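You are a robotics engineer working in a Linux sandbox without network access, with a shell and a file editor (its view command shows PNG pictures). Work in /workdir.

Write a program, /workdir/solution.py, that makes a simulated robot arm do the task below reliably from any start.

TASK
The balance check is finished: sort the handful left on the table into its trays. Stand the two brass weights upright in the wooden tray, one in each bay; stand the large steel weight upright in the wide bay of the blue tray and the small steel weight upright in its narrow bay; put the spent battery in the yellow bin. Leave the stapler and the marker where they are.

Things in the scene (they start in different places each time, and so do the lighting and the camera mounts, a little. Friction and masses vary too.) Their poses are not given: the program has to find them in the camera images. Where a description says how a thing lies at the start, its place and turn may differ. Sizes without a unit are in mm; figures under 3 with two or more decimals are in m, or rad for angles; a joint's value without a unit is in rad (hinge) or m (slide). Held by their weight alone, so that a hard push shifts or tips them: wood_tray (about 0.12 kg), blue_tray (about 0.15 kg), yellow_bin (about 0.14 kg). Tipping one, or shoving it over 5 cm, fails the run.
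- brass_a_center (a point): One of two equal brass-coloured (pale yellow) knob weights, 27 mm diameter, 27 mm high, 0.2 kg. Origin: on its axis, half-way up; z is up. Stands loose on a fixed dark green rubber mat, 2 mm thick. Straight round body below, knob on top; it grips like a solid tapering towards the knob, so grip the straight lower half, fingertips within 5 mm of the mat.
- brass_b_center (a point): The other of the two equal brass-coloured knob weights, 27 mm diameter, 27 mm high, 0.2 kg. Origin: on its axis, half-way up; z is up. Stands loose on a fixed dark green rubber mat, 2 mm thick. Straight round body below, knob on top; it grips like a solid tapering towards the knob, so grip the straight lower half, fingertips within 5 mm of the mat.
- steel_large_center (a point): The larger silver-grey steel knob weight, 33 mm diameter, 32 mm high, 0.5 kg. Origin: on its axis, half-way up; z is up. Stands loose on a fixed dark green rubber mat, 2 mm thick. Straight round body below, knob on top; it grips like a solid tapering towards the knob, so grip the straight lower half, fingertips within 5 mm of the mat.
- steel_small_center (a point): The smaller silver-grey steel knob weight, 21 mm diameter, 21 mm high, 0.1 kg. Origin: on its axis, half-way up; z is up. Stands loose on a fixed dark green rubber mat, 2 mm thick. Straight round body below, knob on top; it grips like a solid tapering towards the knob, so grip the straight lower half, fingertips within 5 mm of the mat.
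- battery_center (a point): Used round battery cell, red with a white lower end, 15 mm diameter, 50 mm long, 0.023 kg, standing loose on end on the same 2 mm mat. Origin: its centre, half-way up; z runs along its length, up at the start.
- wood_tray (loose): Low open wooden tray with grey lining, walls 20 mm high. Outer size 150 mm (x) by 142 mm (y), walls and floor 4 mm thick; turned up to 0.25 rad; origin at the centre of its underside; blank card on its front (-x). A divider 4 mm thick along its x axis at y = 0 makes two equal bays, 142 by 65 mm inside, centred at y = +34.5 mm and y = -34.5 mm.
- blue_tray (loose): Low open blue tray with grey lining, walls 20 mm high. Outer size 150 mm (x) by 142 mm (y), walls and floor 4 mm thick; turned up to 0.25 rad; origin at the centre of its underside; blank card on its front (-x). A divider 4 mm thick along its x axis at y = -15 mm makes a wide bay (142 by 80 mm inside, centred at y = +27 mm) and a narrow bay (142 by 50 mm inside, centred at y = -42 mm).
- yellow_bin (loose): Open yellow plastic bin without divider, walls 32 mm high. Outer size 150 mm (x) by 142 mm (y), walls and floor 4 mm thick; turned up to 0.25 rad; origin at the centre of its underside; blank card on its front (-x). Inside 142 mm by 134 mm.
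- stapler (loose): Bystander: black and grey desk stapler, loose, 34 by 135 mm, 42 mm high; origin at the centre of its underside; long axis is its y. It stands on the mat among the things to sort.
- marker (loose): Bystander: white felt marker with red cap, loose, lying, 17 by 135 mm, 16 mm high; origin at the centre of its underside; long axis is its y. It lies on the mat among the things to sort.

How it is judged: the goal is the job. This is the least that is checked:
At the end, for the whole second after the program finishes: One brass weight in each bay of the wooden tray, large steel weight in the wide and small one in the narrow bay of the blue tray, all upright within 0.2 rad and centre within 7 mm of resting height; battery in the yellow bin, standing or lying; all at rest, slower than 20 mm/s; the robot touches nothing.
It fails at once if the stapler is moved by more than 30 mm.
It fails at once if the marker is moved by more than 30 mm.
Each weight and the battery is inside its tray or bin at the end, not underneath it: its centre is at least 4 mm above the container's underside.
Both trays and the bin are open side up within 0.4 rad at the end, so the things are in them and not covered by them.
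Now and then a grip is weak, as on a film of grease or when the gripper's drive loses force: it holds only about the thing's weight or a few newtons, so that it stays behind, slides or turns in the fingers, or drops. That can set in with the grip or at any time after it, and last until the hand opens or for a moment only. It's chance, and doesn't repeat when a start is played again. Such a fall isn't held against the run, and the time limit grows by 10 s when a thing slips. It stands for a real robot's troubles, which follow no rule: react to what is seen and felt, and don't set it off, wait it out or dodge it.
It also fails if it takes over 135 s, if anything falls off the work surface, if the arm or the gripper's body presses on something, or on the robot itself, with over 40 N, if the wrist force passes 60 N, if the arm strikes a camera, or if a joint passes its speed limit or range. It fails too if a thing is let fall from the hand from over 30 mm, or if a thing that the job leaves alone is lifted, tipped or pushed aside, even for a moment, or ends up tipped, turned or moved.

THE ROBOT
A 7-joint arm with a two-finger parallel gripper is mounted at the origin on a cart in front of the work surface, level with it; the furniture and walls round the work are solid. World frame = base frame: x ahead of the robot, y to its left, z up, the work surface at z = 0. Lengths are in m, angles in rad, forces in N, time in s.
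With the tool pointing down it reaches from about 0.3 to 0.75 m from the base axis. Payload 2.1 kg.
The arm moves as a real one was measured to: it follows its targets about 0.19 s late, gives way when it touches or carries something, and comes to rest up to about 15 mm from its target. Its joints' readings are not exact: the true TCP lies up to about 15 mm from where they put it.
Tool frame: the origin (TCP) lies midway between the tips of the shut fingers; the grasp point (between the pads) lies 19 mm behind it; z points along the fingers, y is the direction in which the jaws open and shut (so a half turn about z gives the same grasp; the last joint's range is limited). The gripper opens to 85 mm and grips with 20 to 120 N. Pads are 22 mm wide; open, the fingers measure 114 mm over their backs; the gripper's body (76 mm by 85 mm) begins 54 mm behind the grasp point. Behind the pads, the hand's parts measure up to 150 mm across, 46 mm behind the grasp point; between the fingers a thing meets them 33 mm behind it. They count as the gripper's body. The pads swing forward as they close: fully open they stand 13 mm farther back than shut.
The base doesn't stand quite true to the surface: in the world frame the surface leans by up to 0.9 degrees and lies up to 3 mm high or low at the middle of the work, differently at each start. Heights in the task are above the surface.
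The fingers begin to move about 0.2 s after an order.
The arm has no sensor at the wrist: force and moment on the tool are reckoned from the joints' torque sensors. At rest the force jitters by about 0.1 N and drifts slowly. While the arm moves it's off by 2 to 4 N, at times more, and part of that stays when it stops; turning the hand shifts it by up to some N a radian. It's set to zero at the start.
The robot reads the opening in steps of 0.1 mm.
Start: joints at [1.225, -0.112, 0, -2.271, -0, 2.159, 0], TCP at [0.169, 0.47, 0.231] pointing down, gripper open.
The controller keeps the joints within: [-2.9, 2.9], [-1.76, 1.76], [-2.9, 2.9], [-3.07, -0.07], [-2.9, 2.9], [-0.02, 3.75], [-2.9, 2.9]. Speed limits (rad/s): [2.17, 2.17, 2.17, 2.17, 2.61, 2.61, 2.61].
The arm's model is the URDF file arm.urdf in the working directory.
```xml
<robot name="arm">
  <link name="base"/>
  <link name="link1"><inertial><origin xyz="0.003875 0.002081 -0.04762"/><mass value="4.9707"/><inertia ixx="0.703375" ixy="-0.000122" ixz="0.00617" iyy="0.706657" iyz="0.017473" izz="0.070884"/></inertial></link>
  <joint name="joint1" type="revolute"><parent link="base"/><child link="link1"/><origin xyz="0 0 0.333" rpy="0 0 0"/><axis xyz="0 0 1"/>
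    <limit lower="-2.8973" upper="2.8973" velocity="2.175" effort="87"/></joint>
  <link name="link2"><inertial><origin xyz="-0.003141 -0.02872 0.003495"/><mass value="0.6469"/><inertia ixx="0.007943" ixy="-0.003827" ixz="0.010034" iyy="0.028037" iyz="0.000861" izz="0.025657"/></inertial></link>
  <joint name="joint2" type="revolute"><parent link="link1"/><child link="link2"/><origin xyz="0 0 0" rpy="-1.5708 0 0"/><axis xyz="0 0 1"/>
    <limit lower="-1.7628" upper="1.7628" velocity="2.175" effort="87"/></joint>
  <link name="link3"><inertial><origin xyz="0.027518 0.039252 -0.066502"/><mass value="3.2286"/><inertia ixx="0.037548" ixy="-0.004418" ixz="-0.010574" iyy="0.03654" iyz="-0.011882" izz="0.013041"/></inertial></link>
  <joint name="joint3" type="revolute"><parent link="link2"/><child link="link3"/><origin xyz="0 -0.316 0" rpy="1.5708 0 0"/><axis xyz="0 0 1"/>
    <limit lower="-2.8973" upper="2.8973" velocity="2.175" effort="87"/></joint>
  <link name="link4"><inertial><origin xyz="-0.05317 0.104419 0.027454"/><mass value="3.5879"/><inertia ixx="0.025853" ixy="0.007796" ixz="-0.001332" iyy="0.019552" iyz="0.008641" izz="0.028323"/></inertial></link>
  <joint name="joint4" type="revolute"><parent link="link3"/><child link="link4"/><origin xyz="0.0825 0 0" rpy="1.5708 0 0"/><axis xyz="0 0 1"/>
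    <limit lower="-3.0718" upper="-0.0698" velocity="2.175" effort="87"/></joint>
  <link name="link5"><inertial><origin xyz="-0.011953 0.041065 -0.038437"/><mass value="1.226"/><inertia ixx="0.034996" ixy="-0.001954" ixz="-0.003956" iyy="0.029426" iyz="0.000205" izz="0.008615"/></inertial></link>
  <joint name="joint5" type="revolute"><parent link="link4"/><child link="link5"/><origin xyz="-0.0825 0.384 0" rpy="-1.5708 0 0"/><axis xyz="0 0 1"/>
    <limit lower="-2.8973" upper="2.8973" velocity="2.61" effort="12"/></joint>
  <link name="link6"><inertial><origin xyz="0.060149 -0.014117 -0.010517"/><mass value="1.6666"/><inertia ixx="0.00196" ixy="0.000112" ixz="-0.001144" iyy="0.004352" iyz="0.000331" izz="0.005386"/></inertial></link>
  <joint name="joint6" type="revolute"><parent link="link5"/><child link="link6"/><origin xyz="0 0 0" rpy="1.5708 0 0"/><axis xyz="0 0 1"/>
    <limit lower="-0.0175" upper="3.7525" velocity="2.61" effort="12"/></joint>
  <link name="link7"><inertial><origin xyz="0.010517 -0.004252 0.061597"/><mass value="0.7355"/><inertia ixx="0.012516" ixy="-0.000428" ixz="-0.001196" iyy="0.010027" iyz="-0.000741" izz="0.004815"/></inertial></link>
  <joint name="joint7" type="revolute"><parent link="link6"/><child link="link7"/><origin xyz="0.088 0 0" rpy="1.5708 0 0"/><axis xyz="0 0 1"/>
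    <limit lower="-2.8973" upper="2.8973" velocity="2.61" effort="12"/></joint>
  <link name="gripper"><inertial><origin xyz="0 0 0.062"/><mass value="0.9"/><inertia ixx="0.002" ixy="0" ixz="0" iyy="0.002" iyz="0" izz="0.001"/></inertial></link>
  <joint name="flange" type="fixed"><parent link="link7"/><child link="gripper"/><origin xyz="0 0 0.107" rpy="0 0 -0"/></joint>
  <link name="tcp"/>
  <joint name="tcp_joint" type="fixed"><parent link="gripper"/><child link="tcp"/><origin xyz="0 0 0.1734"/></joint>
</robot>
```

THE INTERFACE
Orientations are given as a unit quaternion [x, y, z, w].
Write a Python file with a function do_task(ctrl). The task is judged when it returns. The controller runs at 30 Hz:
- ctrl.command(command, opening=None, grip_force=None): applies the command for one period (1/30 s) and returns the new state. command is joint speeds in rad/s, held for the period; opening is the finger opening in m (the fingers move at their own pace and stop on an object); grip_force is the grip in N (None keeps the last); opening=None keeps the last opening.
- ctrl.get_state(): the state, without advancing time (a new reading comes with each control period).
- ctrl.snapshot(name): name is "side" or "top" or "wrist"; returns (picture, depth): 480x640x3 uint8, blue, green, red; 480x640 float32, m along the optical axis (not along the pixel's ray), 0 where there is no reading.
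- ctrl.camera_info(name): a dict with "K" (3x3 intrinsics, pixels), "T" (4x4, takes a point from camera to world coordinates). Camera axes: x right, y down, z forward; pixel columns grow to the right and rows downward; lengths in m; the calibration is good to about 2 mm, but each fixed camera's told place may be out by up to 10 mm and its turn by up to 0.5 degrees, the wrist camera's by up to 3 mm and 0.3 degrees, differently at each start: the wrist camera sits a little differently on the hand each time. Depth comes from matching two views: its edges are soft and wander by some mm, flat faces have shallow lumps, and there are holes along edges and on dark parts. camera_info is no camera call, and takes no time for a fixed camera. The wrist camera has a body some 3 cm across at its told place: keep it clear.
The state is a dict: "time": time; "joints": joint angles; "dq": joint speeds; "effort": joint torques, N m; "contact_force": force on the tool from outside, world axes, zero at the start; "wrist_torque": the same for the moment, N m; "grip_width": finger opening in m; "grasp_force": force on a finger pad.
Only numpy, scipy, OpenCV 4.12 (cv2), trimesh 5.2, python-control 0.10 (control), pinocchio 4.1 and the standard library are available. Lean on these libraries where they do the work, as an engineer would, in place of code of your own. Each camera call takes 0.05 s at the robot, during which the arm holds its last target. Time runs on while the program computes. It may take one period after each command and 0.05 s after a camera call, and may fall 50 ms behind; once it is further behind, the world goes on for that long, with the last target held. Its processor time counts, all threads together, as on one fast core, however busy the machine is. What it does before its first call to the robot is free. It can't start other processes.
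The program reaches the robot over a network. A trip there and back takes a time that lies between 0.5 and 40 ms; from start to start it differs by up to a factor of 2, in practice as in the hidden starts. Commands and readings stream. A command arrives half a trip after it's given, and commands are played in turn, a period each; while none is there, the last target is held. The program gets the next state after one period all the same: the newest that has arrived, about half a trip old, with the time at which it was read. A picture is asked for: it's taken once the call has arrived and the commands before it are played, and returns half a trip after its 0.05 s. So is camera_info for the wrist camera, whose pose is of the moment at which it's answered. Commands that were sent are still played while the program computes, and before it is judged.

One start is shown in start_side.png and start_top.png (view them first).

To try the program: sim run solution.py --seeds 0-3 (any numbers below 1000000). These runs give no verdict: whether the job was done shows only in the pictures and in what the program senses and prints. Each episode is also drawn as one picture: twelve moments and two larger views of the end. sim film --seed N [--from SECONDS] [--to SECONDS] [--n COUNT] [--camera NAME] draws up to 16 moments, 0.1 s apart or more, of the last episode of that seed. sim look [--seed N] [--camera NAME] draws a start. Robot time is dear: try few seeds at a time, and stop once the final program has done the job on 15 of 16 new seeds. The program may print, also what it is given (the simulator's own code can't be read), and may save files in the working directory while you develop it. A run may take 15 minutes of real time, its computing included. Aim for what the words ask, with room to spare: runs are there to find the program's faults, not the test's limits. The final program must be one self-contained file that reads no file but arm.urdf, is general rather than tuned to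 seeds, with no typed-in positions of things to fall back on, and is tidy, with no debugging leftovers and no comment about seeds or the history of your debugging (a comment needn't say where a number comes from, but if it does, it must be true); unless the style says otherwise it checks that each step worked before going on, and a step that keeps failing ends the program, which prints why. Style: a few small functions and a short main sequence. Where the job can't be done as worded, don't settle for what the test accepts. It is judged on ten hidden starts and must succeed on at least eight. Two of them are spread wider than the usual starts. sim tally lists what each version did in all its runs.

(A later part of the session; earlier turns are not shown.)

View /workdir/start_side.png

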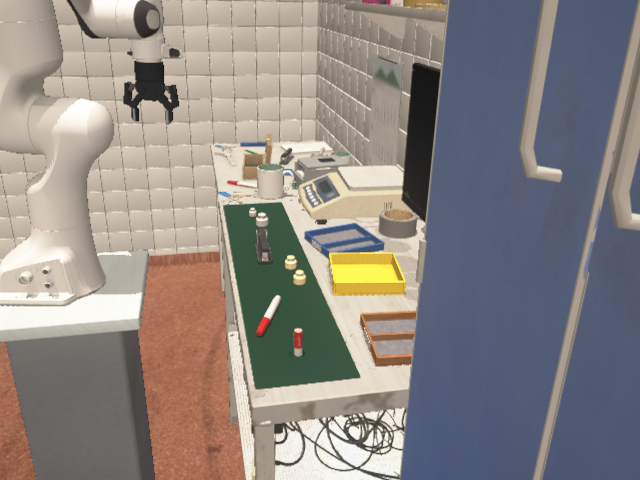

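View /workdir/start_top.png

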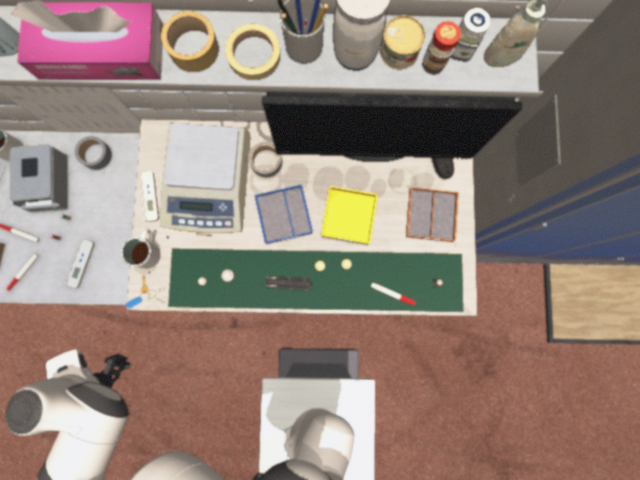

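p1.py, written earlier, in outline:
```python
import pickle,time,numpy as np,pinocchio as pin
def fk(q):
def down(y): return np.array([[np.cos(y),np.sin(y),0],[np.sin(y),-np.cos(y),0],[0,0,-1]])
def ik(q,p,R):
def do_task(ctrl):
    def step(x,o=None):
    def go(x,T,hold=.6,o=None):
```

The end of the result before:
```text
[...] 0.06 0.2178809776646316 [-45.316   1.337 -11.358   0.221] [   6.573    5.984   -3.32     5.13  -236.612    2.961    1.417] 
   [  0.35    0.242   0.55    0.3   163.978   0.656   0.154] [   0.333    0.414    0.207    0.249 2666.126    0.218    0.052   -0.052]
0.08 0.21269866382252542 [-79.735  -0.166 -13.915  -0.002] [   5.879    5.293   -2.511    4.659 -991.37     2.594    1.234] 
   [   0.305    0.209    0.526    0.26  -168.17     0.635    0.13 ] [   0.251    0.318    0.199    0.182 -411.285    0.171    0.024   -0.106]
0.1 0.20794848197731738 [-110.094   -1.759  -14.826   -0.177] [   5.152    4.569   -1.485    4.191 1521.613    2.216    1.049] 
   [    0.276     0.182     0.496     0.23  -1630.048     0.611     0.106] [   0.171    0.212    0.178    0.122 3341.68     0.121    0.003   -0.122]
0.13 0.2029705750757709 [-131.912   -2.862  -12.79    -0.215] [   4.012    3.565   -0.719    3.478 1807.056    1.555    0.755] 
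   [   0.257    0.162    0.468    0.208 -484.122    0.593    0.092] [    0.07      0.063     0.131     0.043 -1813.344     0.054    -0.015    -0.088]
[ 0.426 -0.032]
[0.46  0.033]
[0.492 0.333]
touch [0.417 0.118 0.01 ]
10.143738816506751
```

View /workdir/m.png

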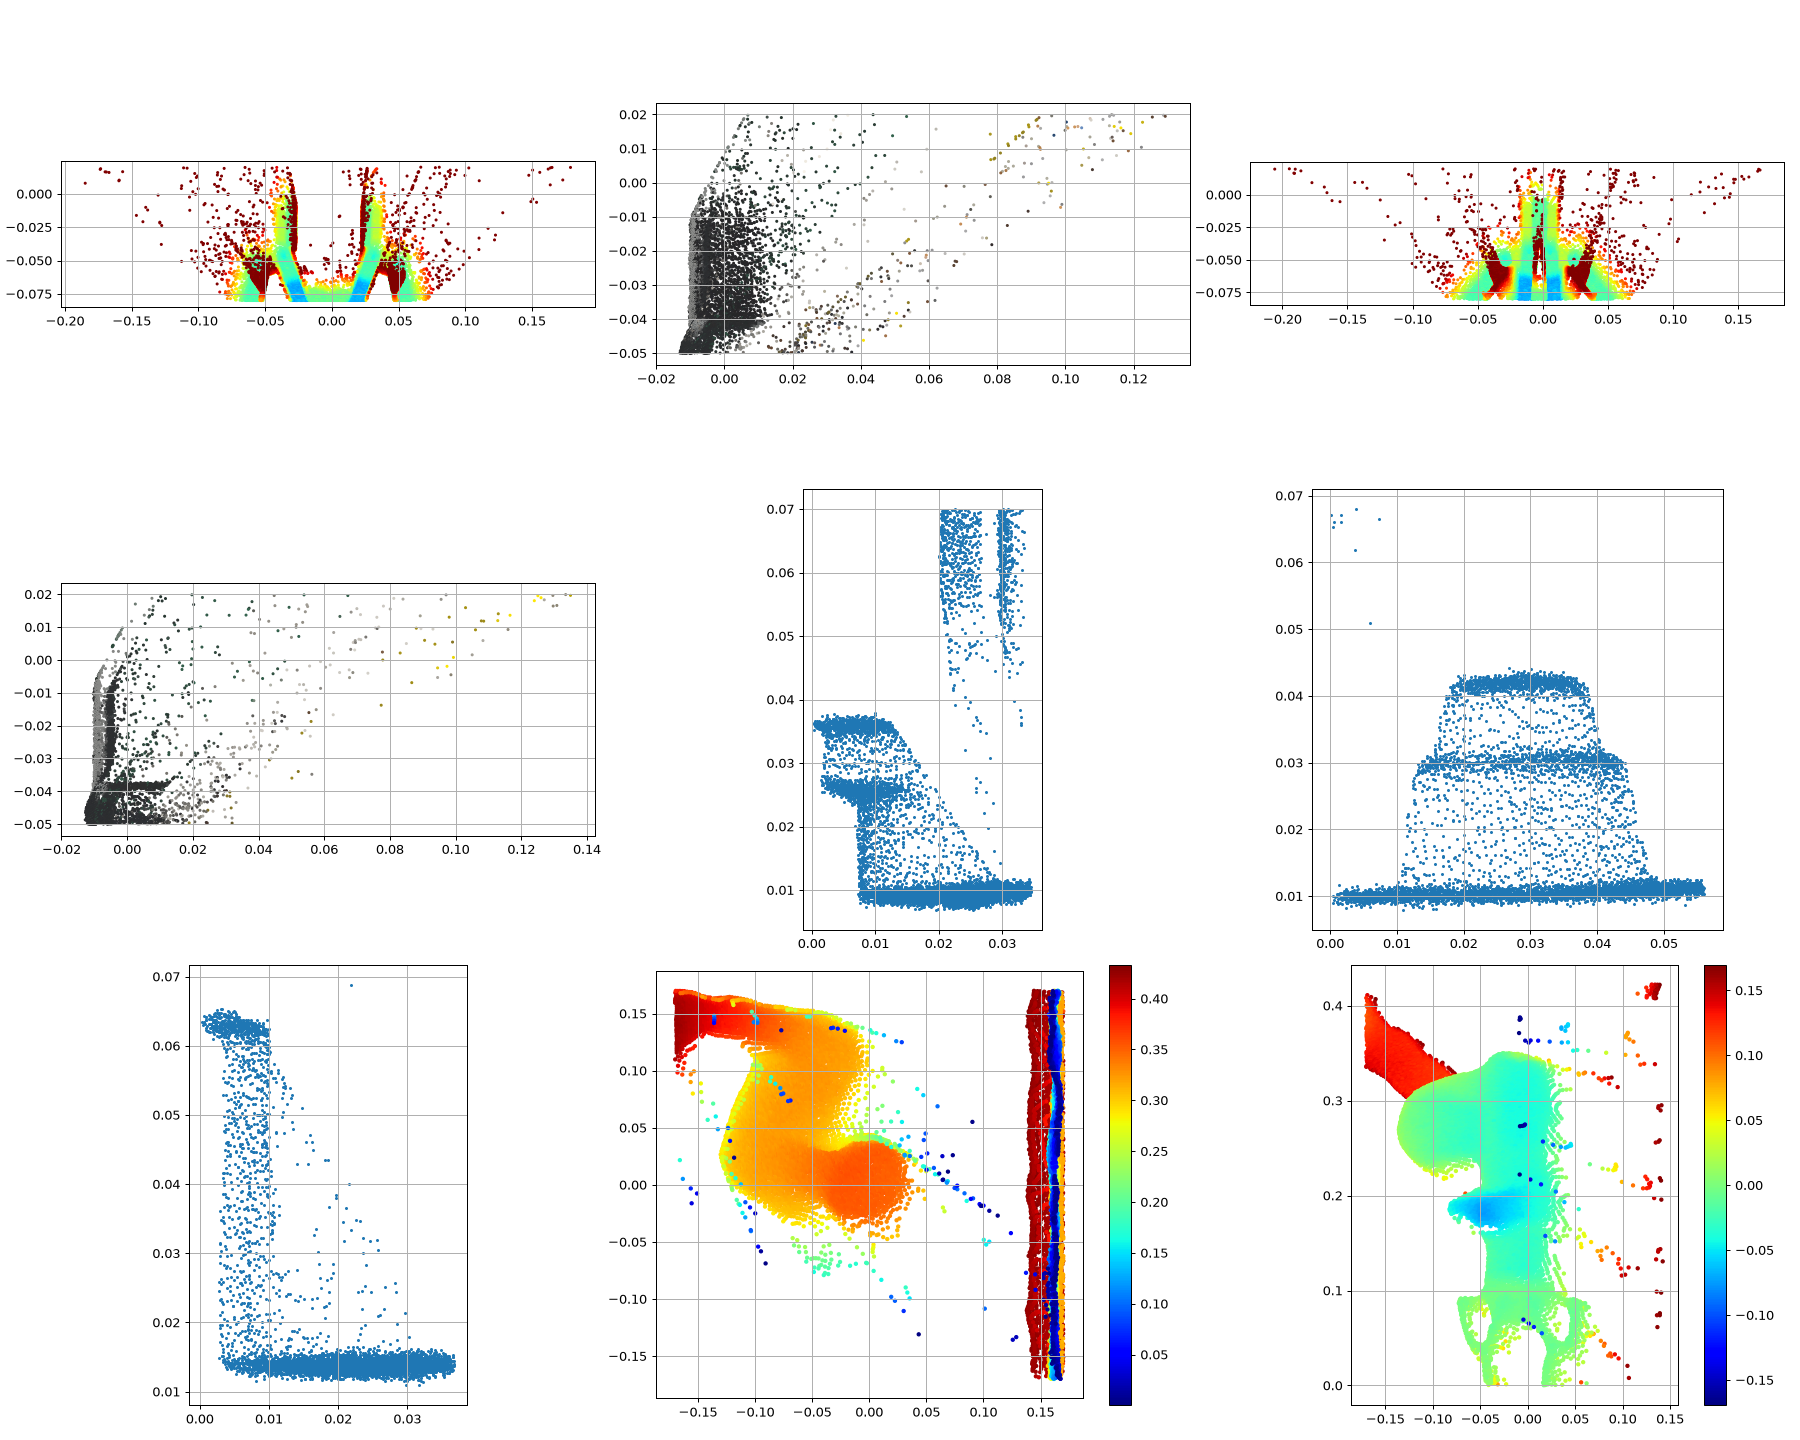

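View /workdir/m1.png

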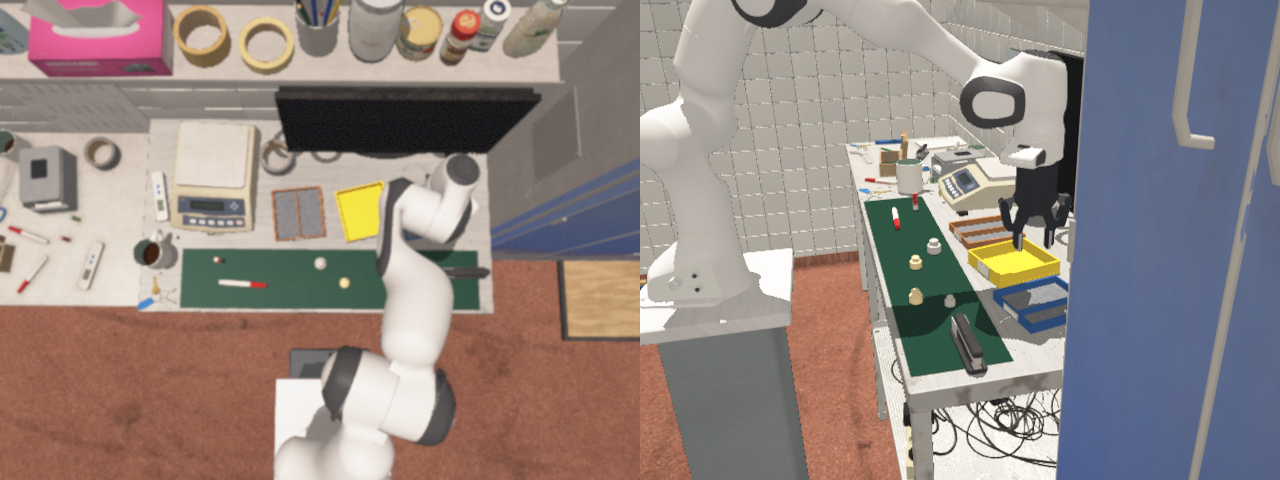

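```bash
cd /workdir; cat > a3.py <<'E'
import pickle,numpy as np,pinocchio as pin
from scipy.optimize import least_squares
np.set_printoptions(precision=3,suppress=True,linewidth=150)
import matplotlib; matplotlib.use('Agg'); import matplotlib.pyplot as plt
from p1 import m,d,F,fk
log,sh=pickle.load(open('d/p1.pkl','rb'))
t=np.array([l[2]['time'] for l in log]);Qt=np.array([l[1] for l in log]);Q=np.array([l[2]['joints'] for l in log]);dQ=np.array([l[2]['dq'] for l in log])
h=1/120;ts=np.arange(t[0],t[-1],h)
ip=lambda tt,A:np.stack([np.interp(tt,t,A[:,j]) for j in range(7)],-1)
Qs=ip(ts,Q);dQs=ip(ts,dQ)
J=np.array([pin.computeFrameJacobian(m,d,q,m.getFrameId('gripper'),pin.LOCAL_WORLD_ALIGNED).copy() for q in Qs])
A=J[:,:3].transpose(0,2,1)@J[:,:3];B=J[:,3:].transpose(0,2,1)@J[:,3:]
M=np.array([pin.crba(m,d,q).copy() for q in Qs]);C=np.array([pin.nonLinearEffects(m,d,q,v).copy()-pin.computeGeneralizedGravity(m,d,q) for q,v in zip(Qs,dQs)])
ok=(ts<20.7)|(ts>22.4)
def sim(P):
    P=np.exp(P);n=len(P);I=np.eye(7)
    T=np.stack([ip(ts-p[26]+.03,Qt) for p in P],1);q=np.tile(Qs[0],(n,1));v=q*0;out=[]
    c=lambda i:P[:,i,None,None]
    for k in range(len(ts)):
        if not ok[k]:q=np.tile(Qs[k],(n,1));v=np.tile(dQs[k],(n,1))
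        K=c(0)*A[k]+c(1)*B[k]+P[:,4:11,None]*I;D=c(2)*A[k]+c(3)*B[k]+P[:,11:18,None]*I;Mk=M[k]+c(25)*I
        rhs=(Mk@v[...,None])+h*(K@(T[k]-q)[...,None]-C[k][:,None])
        for it in range(3):
            v=np.linalg.solve(Mk+h*D+h*(P[:,18:25]/np.sqrt(v*v+1e-7+(1e-4 if it==0 else 0)))[...,None]*I,rhs)[...,0]
        out.append(q);q=q+h*v
    return np.array(out)
p0=np.log(np.r_[400,15,37,2,40,30,50,25,35,25,10,4,6,5,5,3,2,1,[.6]*7,.1,.08])
def R(P):return np.hstack([((sim(P)-Qs[:,None])[::4].transpose(1,0,2)).reshape(len(P),-1),.005*(P-p0)])
def jac(p):
    r=R(np.vstack([p,p+np.eye(len(p))*1e-2]));return ((r[1:]-r[0])/1e-2).T
s=least_squares(lambda p:R(p[None])[0],p0,jac,max_nfev=20);p=np.exp(s.x);np.save('d/model.npy',p)
print(np.sqrt(np.mean(s.fun**2)),p[:4],p[4:11],p[11:18],p[18:25],p[25:],sep='\n')
S=sim(s.x[None])[:,0];fig,ax=plt.subplots(7,1,figsize=(20,14))
for j in range(7):ax[j].plot(ts,(Qs-ip(ts-.19,Qt))[:,j],ts,(S-ip(ts-.19,Qt))[:,j]);ax[j].grid()
plt.tight_layout();plt.savefig('m.png',dpi=80)
E
time python a3.py
```

View /workdir/m.png

```text
0.004073759192485605
[369.869   4.17   48.41    0.753]
[ 8.977  3.244 37.038  3.504 41.277 37.     3.58 ]
[2.006 4.63  3.819 0.206 3.008 5.18  0.534]
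[0.507 0.01  0.56  0.763 1.751 0.975 0.131]
[0.045 0.066]

real	0m12.695s
user	0m16.980s
sys	0m0.231s
```

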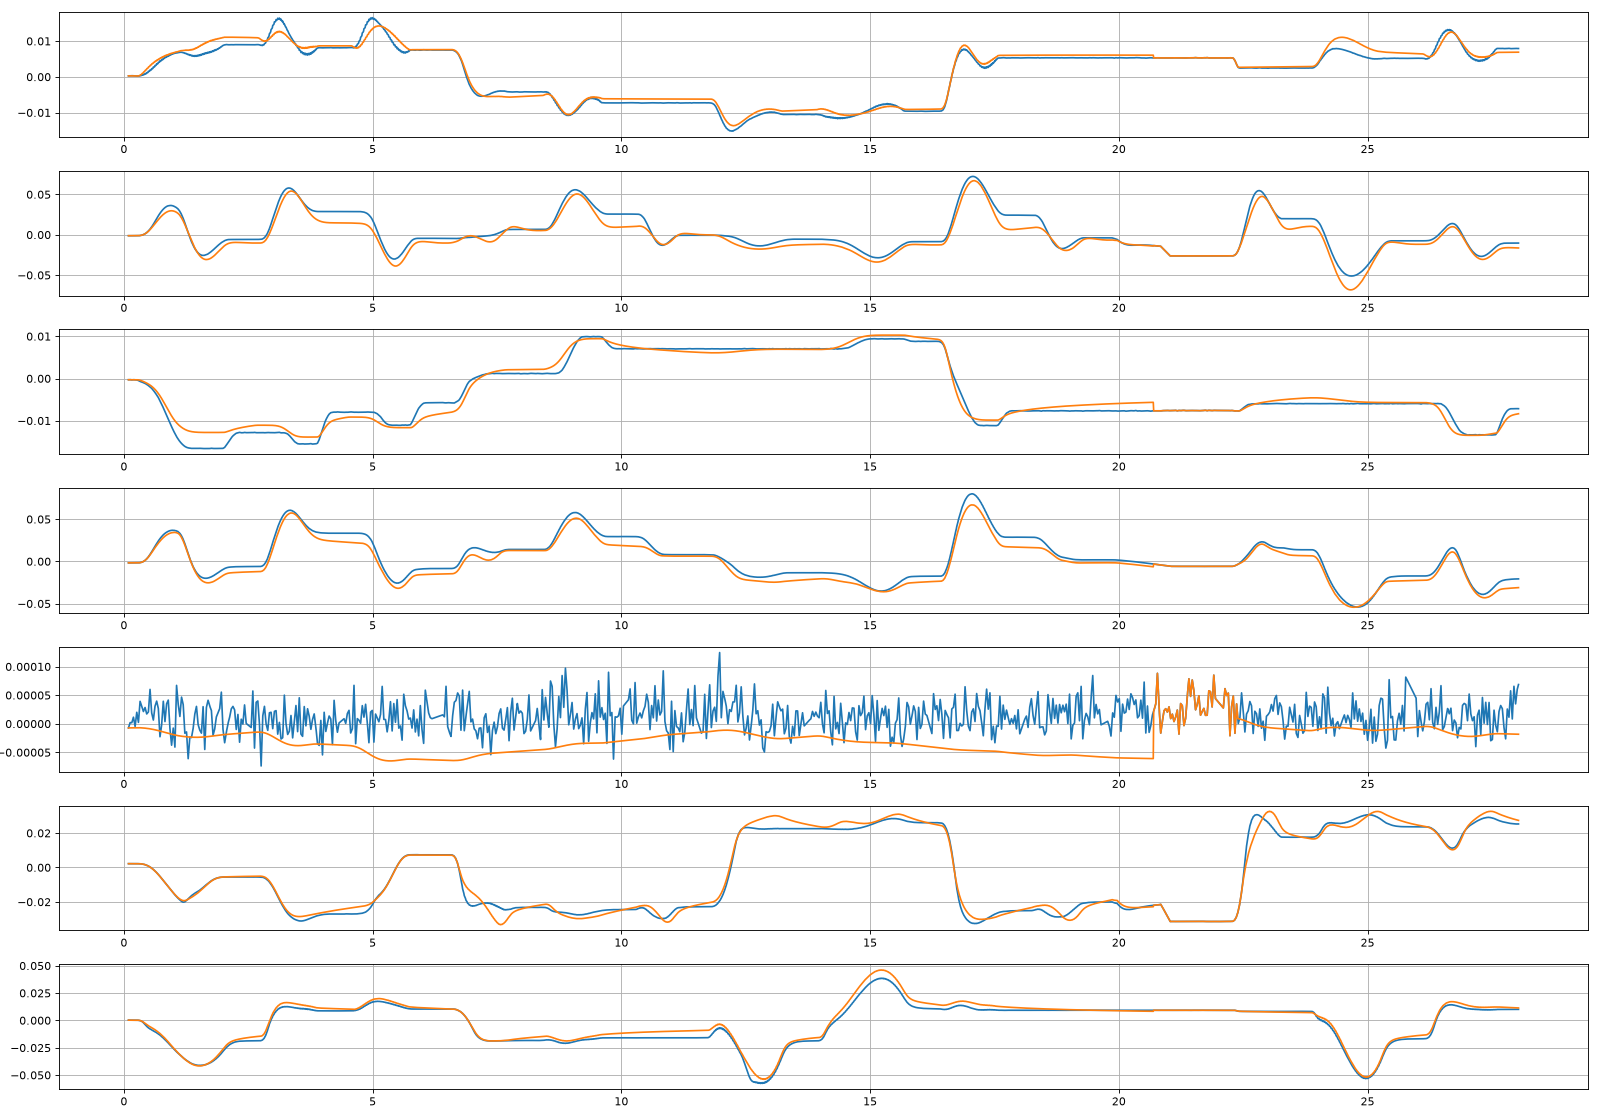

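```bash
cd /workdir; sed -i 's/-C\[k\]\[:,None\])/-C[k][:,None]+np.log(P[:,27:34,None]))/; s/,\.1,\.08\])/,.1,.08,[1]*7])/; s/p\[25:\],sep/p[25:27],np.log(p[27:]),sep/; s/max_nfev=20/max_nfev=40/' a3.py; python a3.py
cat > a4.py <<'E'
import numpy as np,pinocchio as pin
from p1 import m,d,F,fk,ik,down
np.set_printoptions(precision=1,suppress=True,linewidth=150)
p=np.load('d/model.npy');I=np.eye(7);G=m.getFrameId('gripper')
def mats(q):
    J=pin.computeFrameJacobian(m,d,q,G,pin.LOCAL_WORLD_ALIGNED);A=J[:3].T@J[:3];B=J[3:].T@J[3:]
    return p[0]*A+p[1]*B+np.diag(p[4:11]),p[2]*A+p[3]*B+np.diag(p[11:18]),pin.crba(m,d,q)+p[25]*I,J
def run(kp,ki,ff,lag,net=.04,fs=1):
    x=np.array([.45,.2,.09,0]);q=ik(np.array([.4,.3,0,-2.3,0,2.6,.4]),x[:3],down(0));v=q*0;qr=q.copy();b=q*0;fr=q*0;h=1/240
    refs=[q.copy()]*10;Ts=[q.copy()]*60;out=[];load=0
    for x1,T,hold,load in [([.42,-.1,.08,.7],1.4,.5,0),([.424,-.103,.015,.7],1,.4,0),([.424,-.103,.075,.7],.8,.1,5),([.63,-.3,.075,-1.57],2,.4,5),([.63,-.3,.015,-1.57],1,.4,5),([.63,-.3,.08,-1.57],.8,.1,0),([.45,.35,.08,0],2,.4,0),([.452,.353,.015,0],1,.4,0),([.452,.353,.08,0],.8,.4,2)]:
        x0=x;x1=np.array(x1);n=int(T*30);E=[]
        for i in range(1,n+int(hold*30)+1):
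            u=min(1,i/n);x=x0+(x1-x0)*u**3*(10-15*u+6*u*u);qr=ik(qr,x[:3],down(x[3]));refs.append(qr)
            e=refs[-1-lag]-q;b=np.clip(b+ki*e/30,-.06,.06)
            fr=np.clip(fr+8*(refs[-1]-refs[-2]),-1*FR,FR)
            tg=qr+kp*e+b+ff*fr
            a=Ts[-1];K,D,M,J=mats(q)
            for k in range(8):
                Ts.append(a+(tg-a)*(k+1)/8)
                rhs=M@v+h*(K@(Ts[-1-int(max(0,p[26]-.03+net)/h)]-q)+np.log(p[27:34])-J[2]*load)
                for it in range(4):v=np.linalg.solve(M+h*D+h*np.diag(fs*p[18:25]/np.sqrt(v*v+1e-8+(1e-4 if it==0 else 0))),rhs)
                q=q+h*v
            E.append(fk(q).translation-x1[:3])
        E=np.array(E)*1e3;vert=abs(x1-x0)[:2].max()<.01
        out.append((np.linalg.norm(E[n//2 if x1[2]<.05 else 0:,:2],axis=1).max() if vert else 0,np.linalg.norm(E[-1]), E[:,2].min() if x1[2]<.05 else 0))
    o=np.array(out);print(kp,ki,ff,lag,net,'lat',o[o[:,0]>0,0],'end',o[:,1],'under',o[:,2].min().round(1))
FR=np.array([.008,.01,0,.012,0,.022,.014])
for net in (0,.04):
  for a in [(0,0,0,6),(0,2.5,0,6),(0,2.5,1,6),(.5,3,0,6),(1,4,0,6),(1,4,1,6),(.5,3,1,6),(1,6,.7,6),(1.5,6,.7,6),(1,4,.7,7)]:run(*a,net=net)
E
python a4.py
```

```text
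0.0012272509412321576
[418.386  15.452  43.742   2.269]
[18.574 23.68  34.782 15.362 41.749 27.866 13.646]
[3.143 6.716 2.553 3.725 3.02  2.501 1.792]
[0.548 0.875 0.621 0.753 0.64  0.894 0.458]
[0.072 0.093]
[-0.105  0.527 -0.092  0.204  0.005 -0.006 -0.071]
0 0 0 6 0 lat [ 6.6  8.1 11.9  8.3  9.2  6.3] end [ 2.1  4.9 15.3 11.2 12.6  8.1  1.4  5.1  8.1] under -10.0
0 2.5 0 6 0 lat [ 4.8  8.2  6.6 10.   4.3  7.4] end [6.5 7.6 3.2 8.2 4.5 5.9 8.9 6.2 7.1] under -7.7
0 2.5 1 6 0 lat [6.  8.4 3.8 6.8 8.2 6.1] end [ 4.   7.6  5.   9.2  2.5 12.   8.4  5.9 14.2] under -7.8
0.5 3 0 6 0 lat [4.6 5.5 4.7 7.3 6.8 5.8] end [1.2 5.8 3.6 5.9 1.7 9.4 5.8 3.2 6.2] under -5.8
1 4 0 6 0 lat [6.1 4.1 5.  6.1 7.4 7.1] end [ 0.8  4.2  6.5  3.9  2.3 10.4  4.3  3.3  7.5] under -3.7
1 4 1 6 0 lat [6.2 8.3 3.9 6.7 5.1 7.3] end [ 1.6  4.2 11.2  4.6  3.4 20.2  3.9  3.5  8.3] under -3.4
0.5 3 1 6 0 lat [4.7 9.5 2.6 7.7 4.3 6.5] end [ 1.1  5.7 10.   6.4  2.7 16.5  4.8  4.   6.5] under -5.8
1 6 0.7 6 0 lat [8.7 6.6 5.9 7.2 7.2 8.1] end [ 3.4  2.8  8.8  3.5  4.1 21.1  4.8  3.5  9.9] under -7.1
1.5 6 0.7 6 0 lat [ 8.4  4.2 12.1  5.5 27.9 56.8] end [ 3.7  6.5  7.6  6.1 11.3 13.6 17.9 16.1 17.6] under -12.4
1 4 0.7 7 0 lat [5.5 4.1 1.6 6.3 5.3 6.3] end [ 2.   2.9  6.9  3.   1.3 12.7  4.3  1.7  6.5] under -0.9
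0 0 0 6 0.04 lat [ 6.6  8.5 11.9  8.5  9.2  6.3] end [ 2.1  5.1 17.6 11.3 12.8  9.1  1.5  5.3  8.2] under -10.0
0 2.5 0 6 0.04 lat [ 5.1  8.3  8.  11.   5.5  8.1] end [ 7.2 11.4  2.5 11.1  8.3  6.7  9.9 10.2 13.4] under -12.1
0 2.5 1 6 0.04 lat [ 6.9  7.9  6.7  8.5 10.4  7. ] end [ 6.2 11.5  1.1 10.8  4.9 11.1 10.2 10.5 21.6] under -12.2
0.5 3 0 6 0.04 lat [6.9 7.  6.8 8.9 9.3 9.5] end [ 1.7  9.2  4.8  8.1  4.3 12.6  9.1  7.6 11.3] under -11.2
1 4 0 6 0.04 lat [11.6  8.7 10.   8.9 11.2  9.8] end [ 3.9  9.8  7.6  5.6 10.8 15.4  8.3 10.3 10.3] under -11.7
1 4 1 6 0.04 lat [11.  11.8  7.   8.7  9.4  9.8] end [ 3.5  9.3 12.9  6.   6.9 26.2  3.6  8.7  8.3] under -10.9
0.5 3 1 6 0.04 lat [ 6.8 12.6  5.   9.7  7.9  9.6] end [ 2.6  9.2  8.2  8.2  4.2 17.6  7.9  8.2 11.6] under -11.6
1 6 0.7 6 0.04 lat [15.9 17.9 14.8 22.2  9.8 19.9] end [ 7.4 10.4  9.7 26.  27.1 47.   5.9 11.2 29.8] under -29.0
1.5 6 0.7 6 0.04 lat [  77.7  108.5 1397.4 1355.3 1295.6 1321.2] end [  11.9   78.6  113.3  541.5 1434.7 1169.2 1239.8  916.   788.1] under -471.0
1 4 0.7 7 0.04 lat [9.5 7.1 5.2 7.5 7.5 8.5] end [ 3.2  8.5  9.   6.2  3.9 18.5  5.4  7.3  8.5] under -7.9
```

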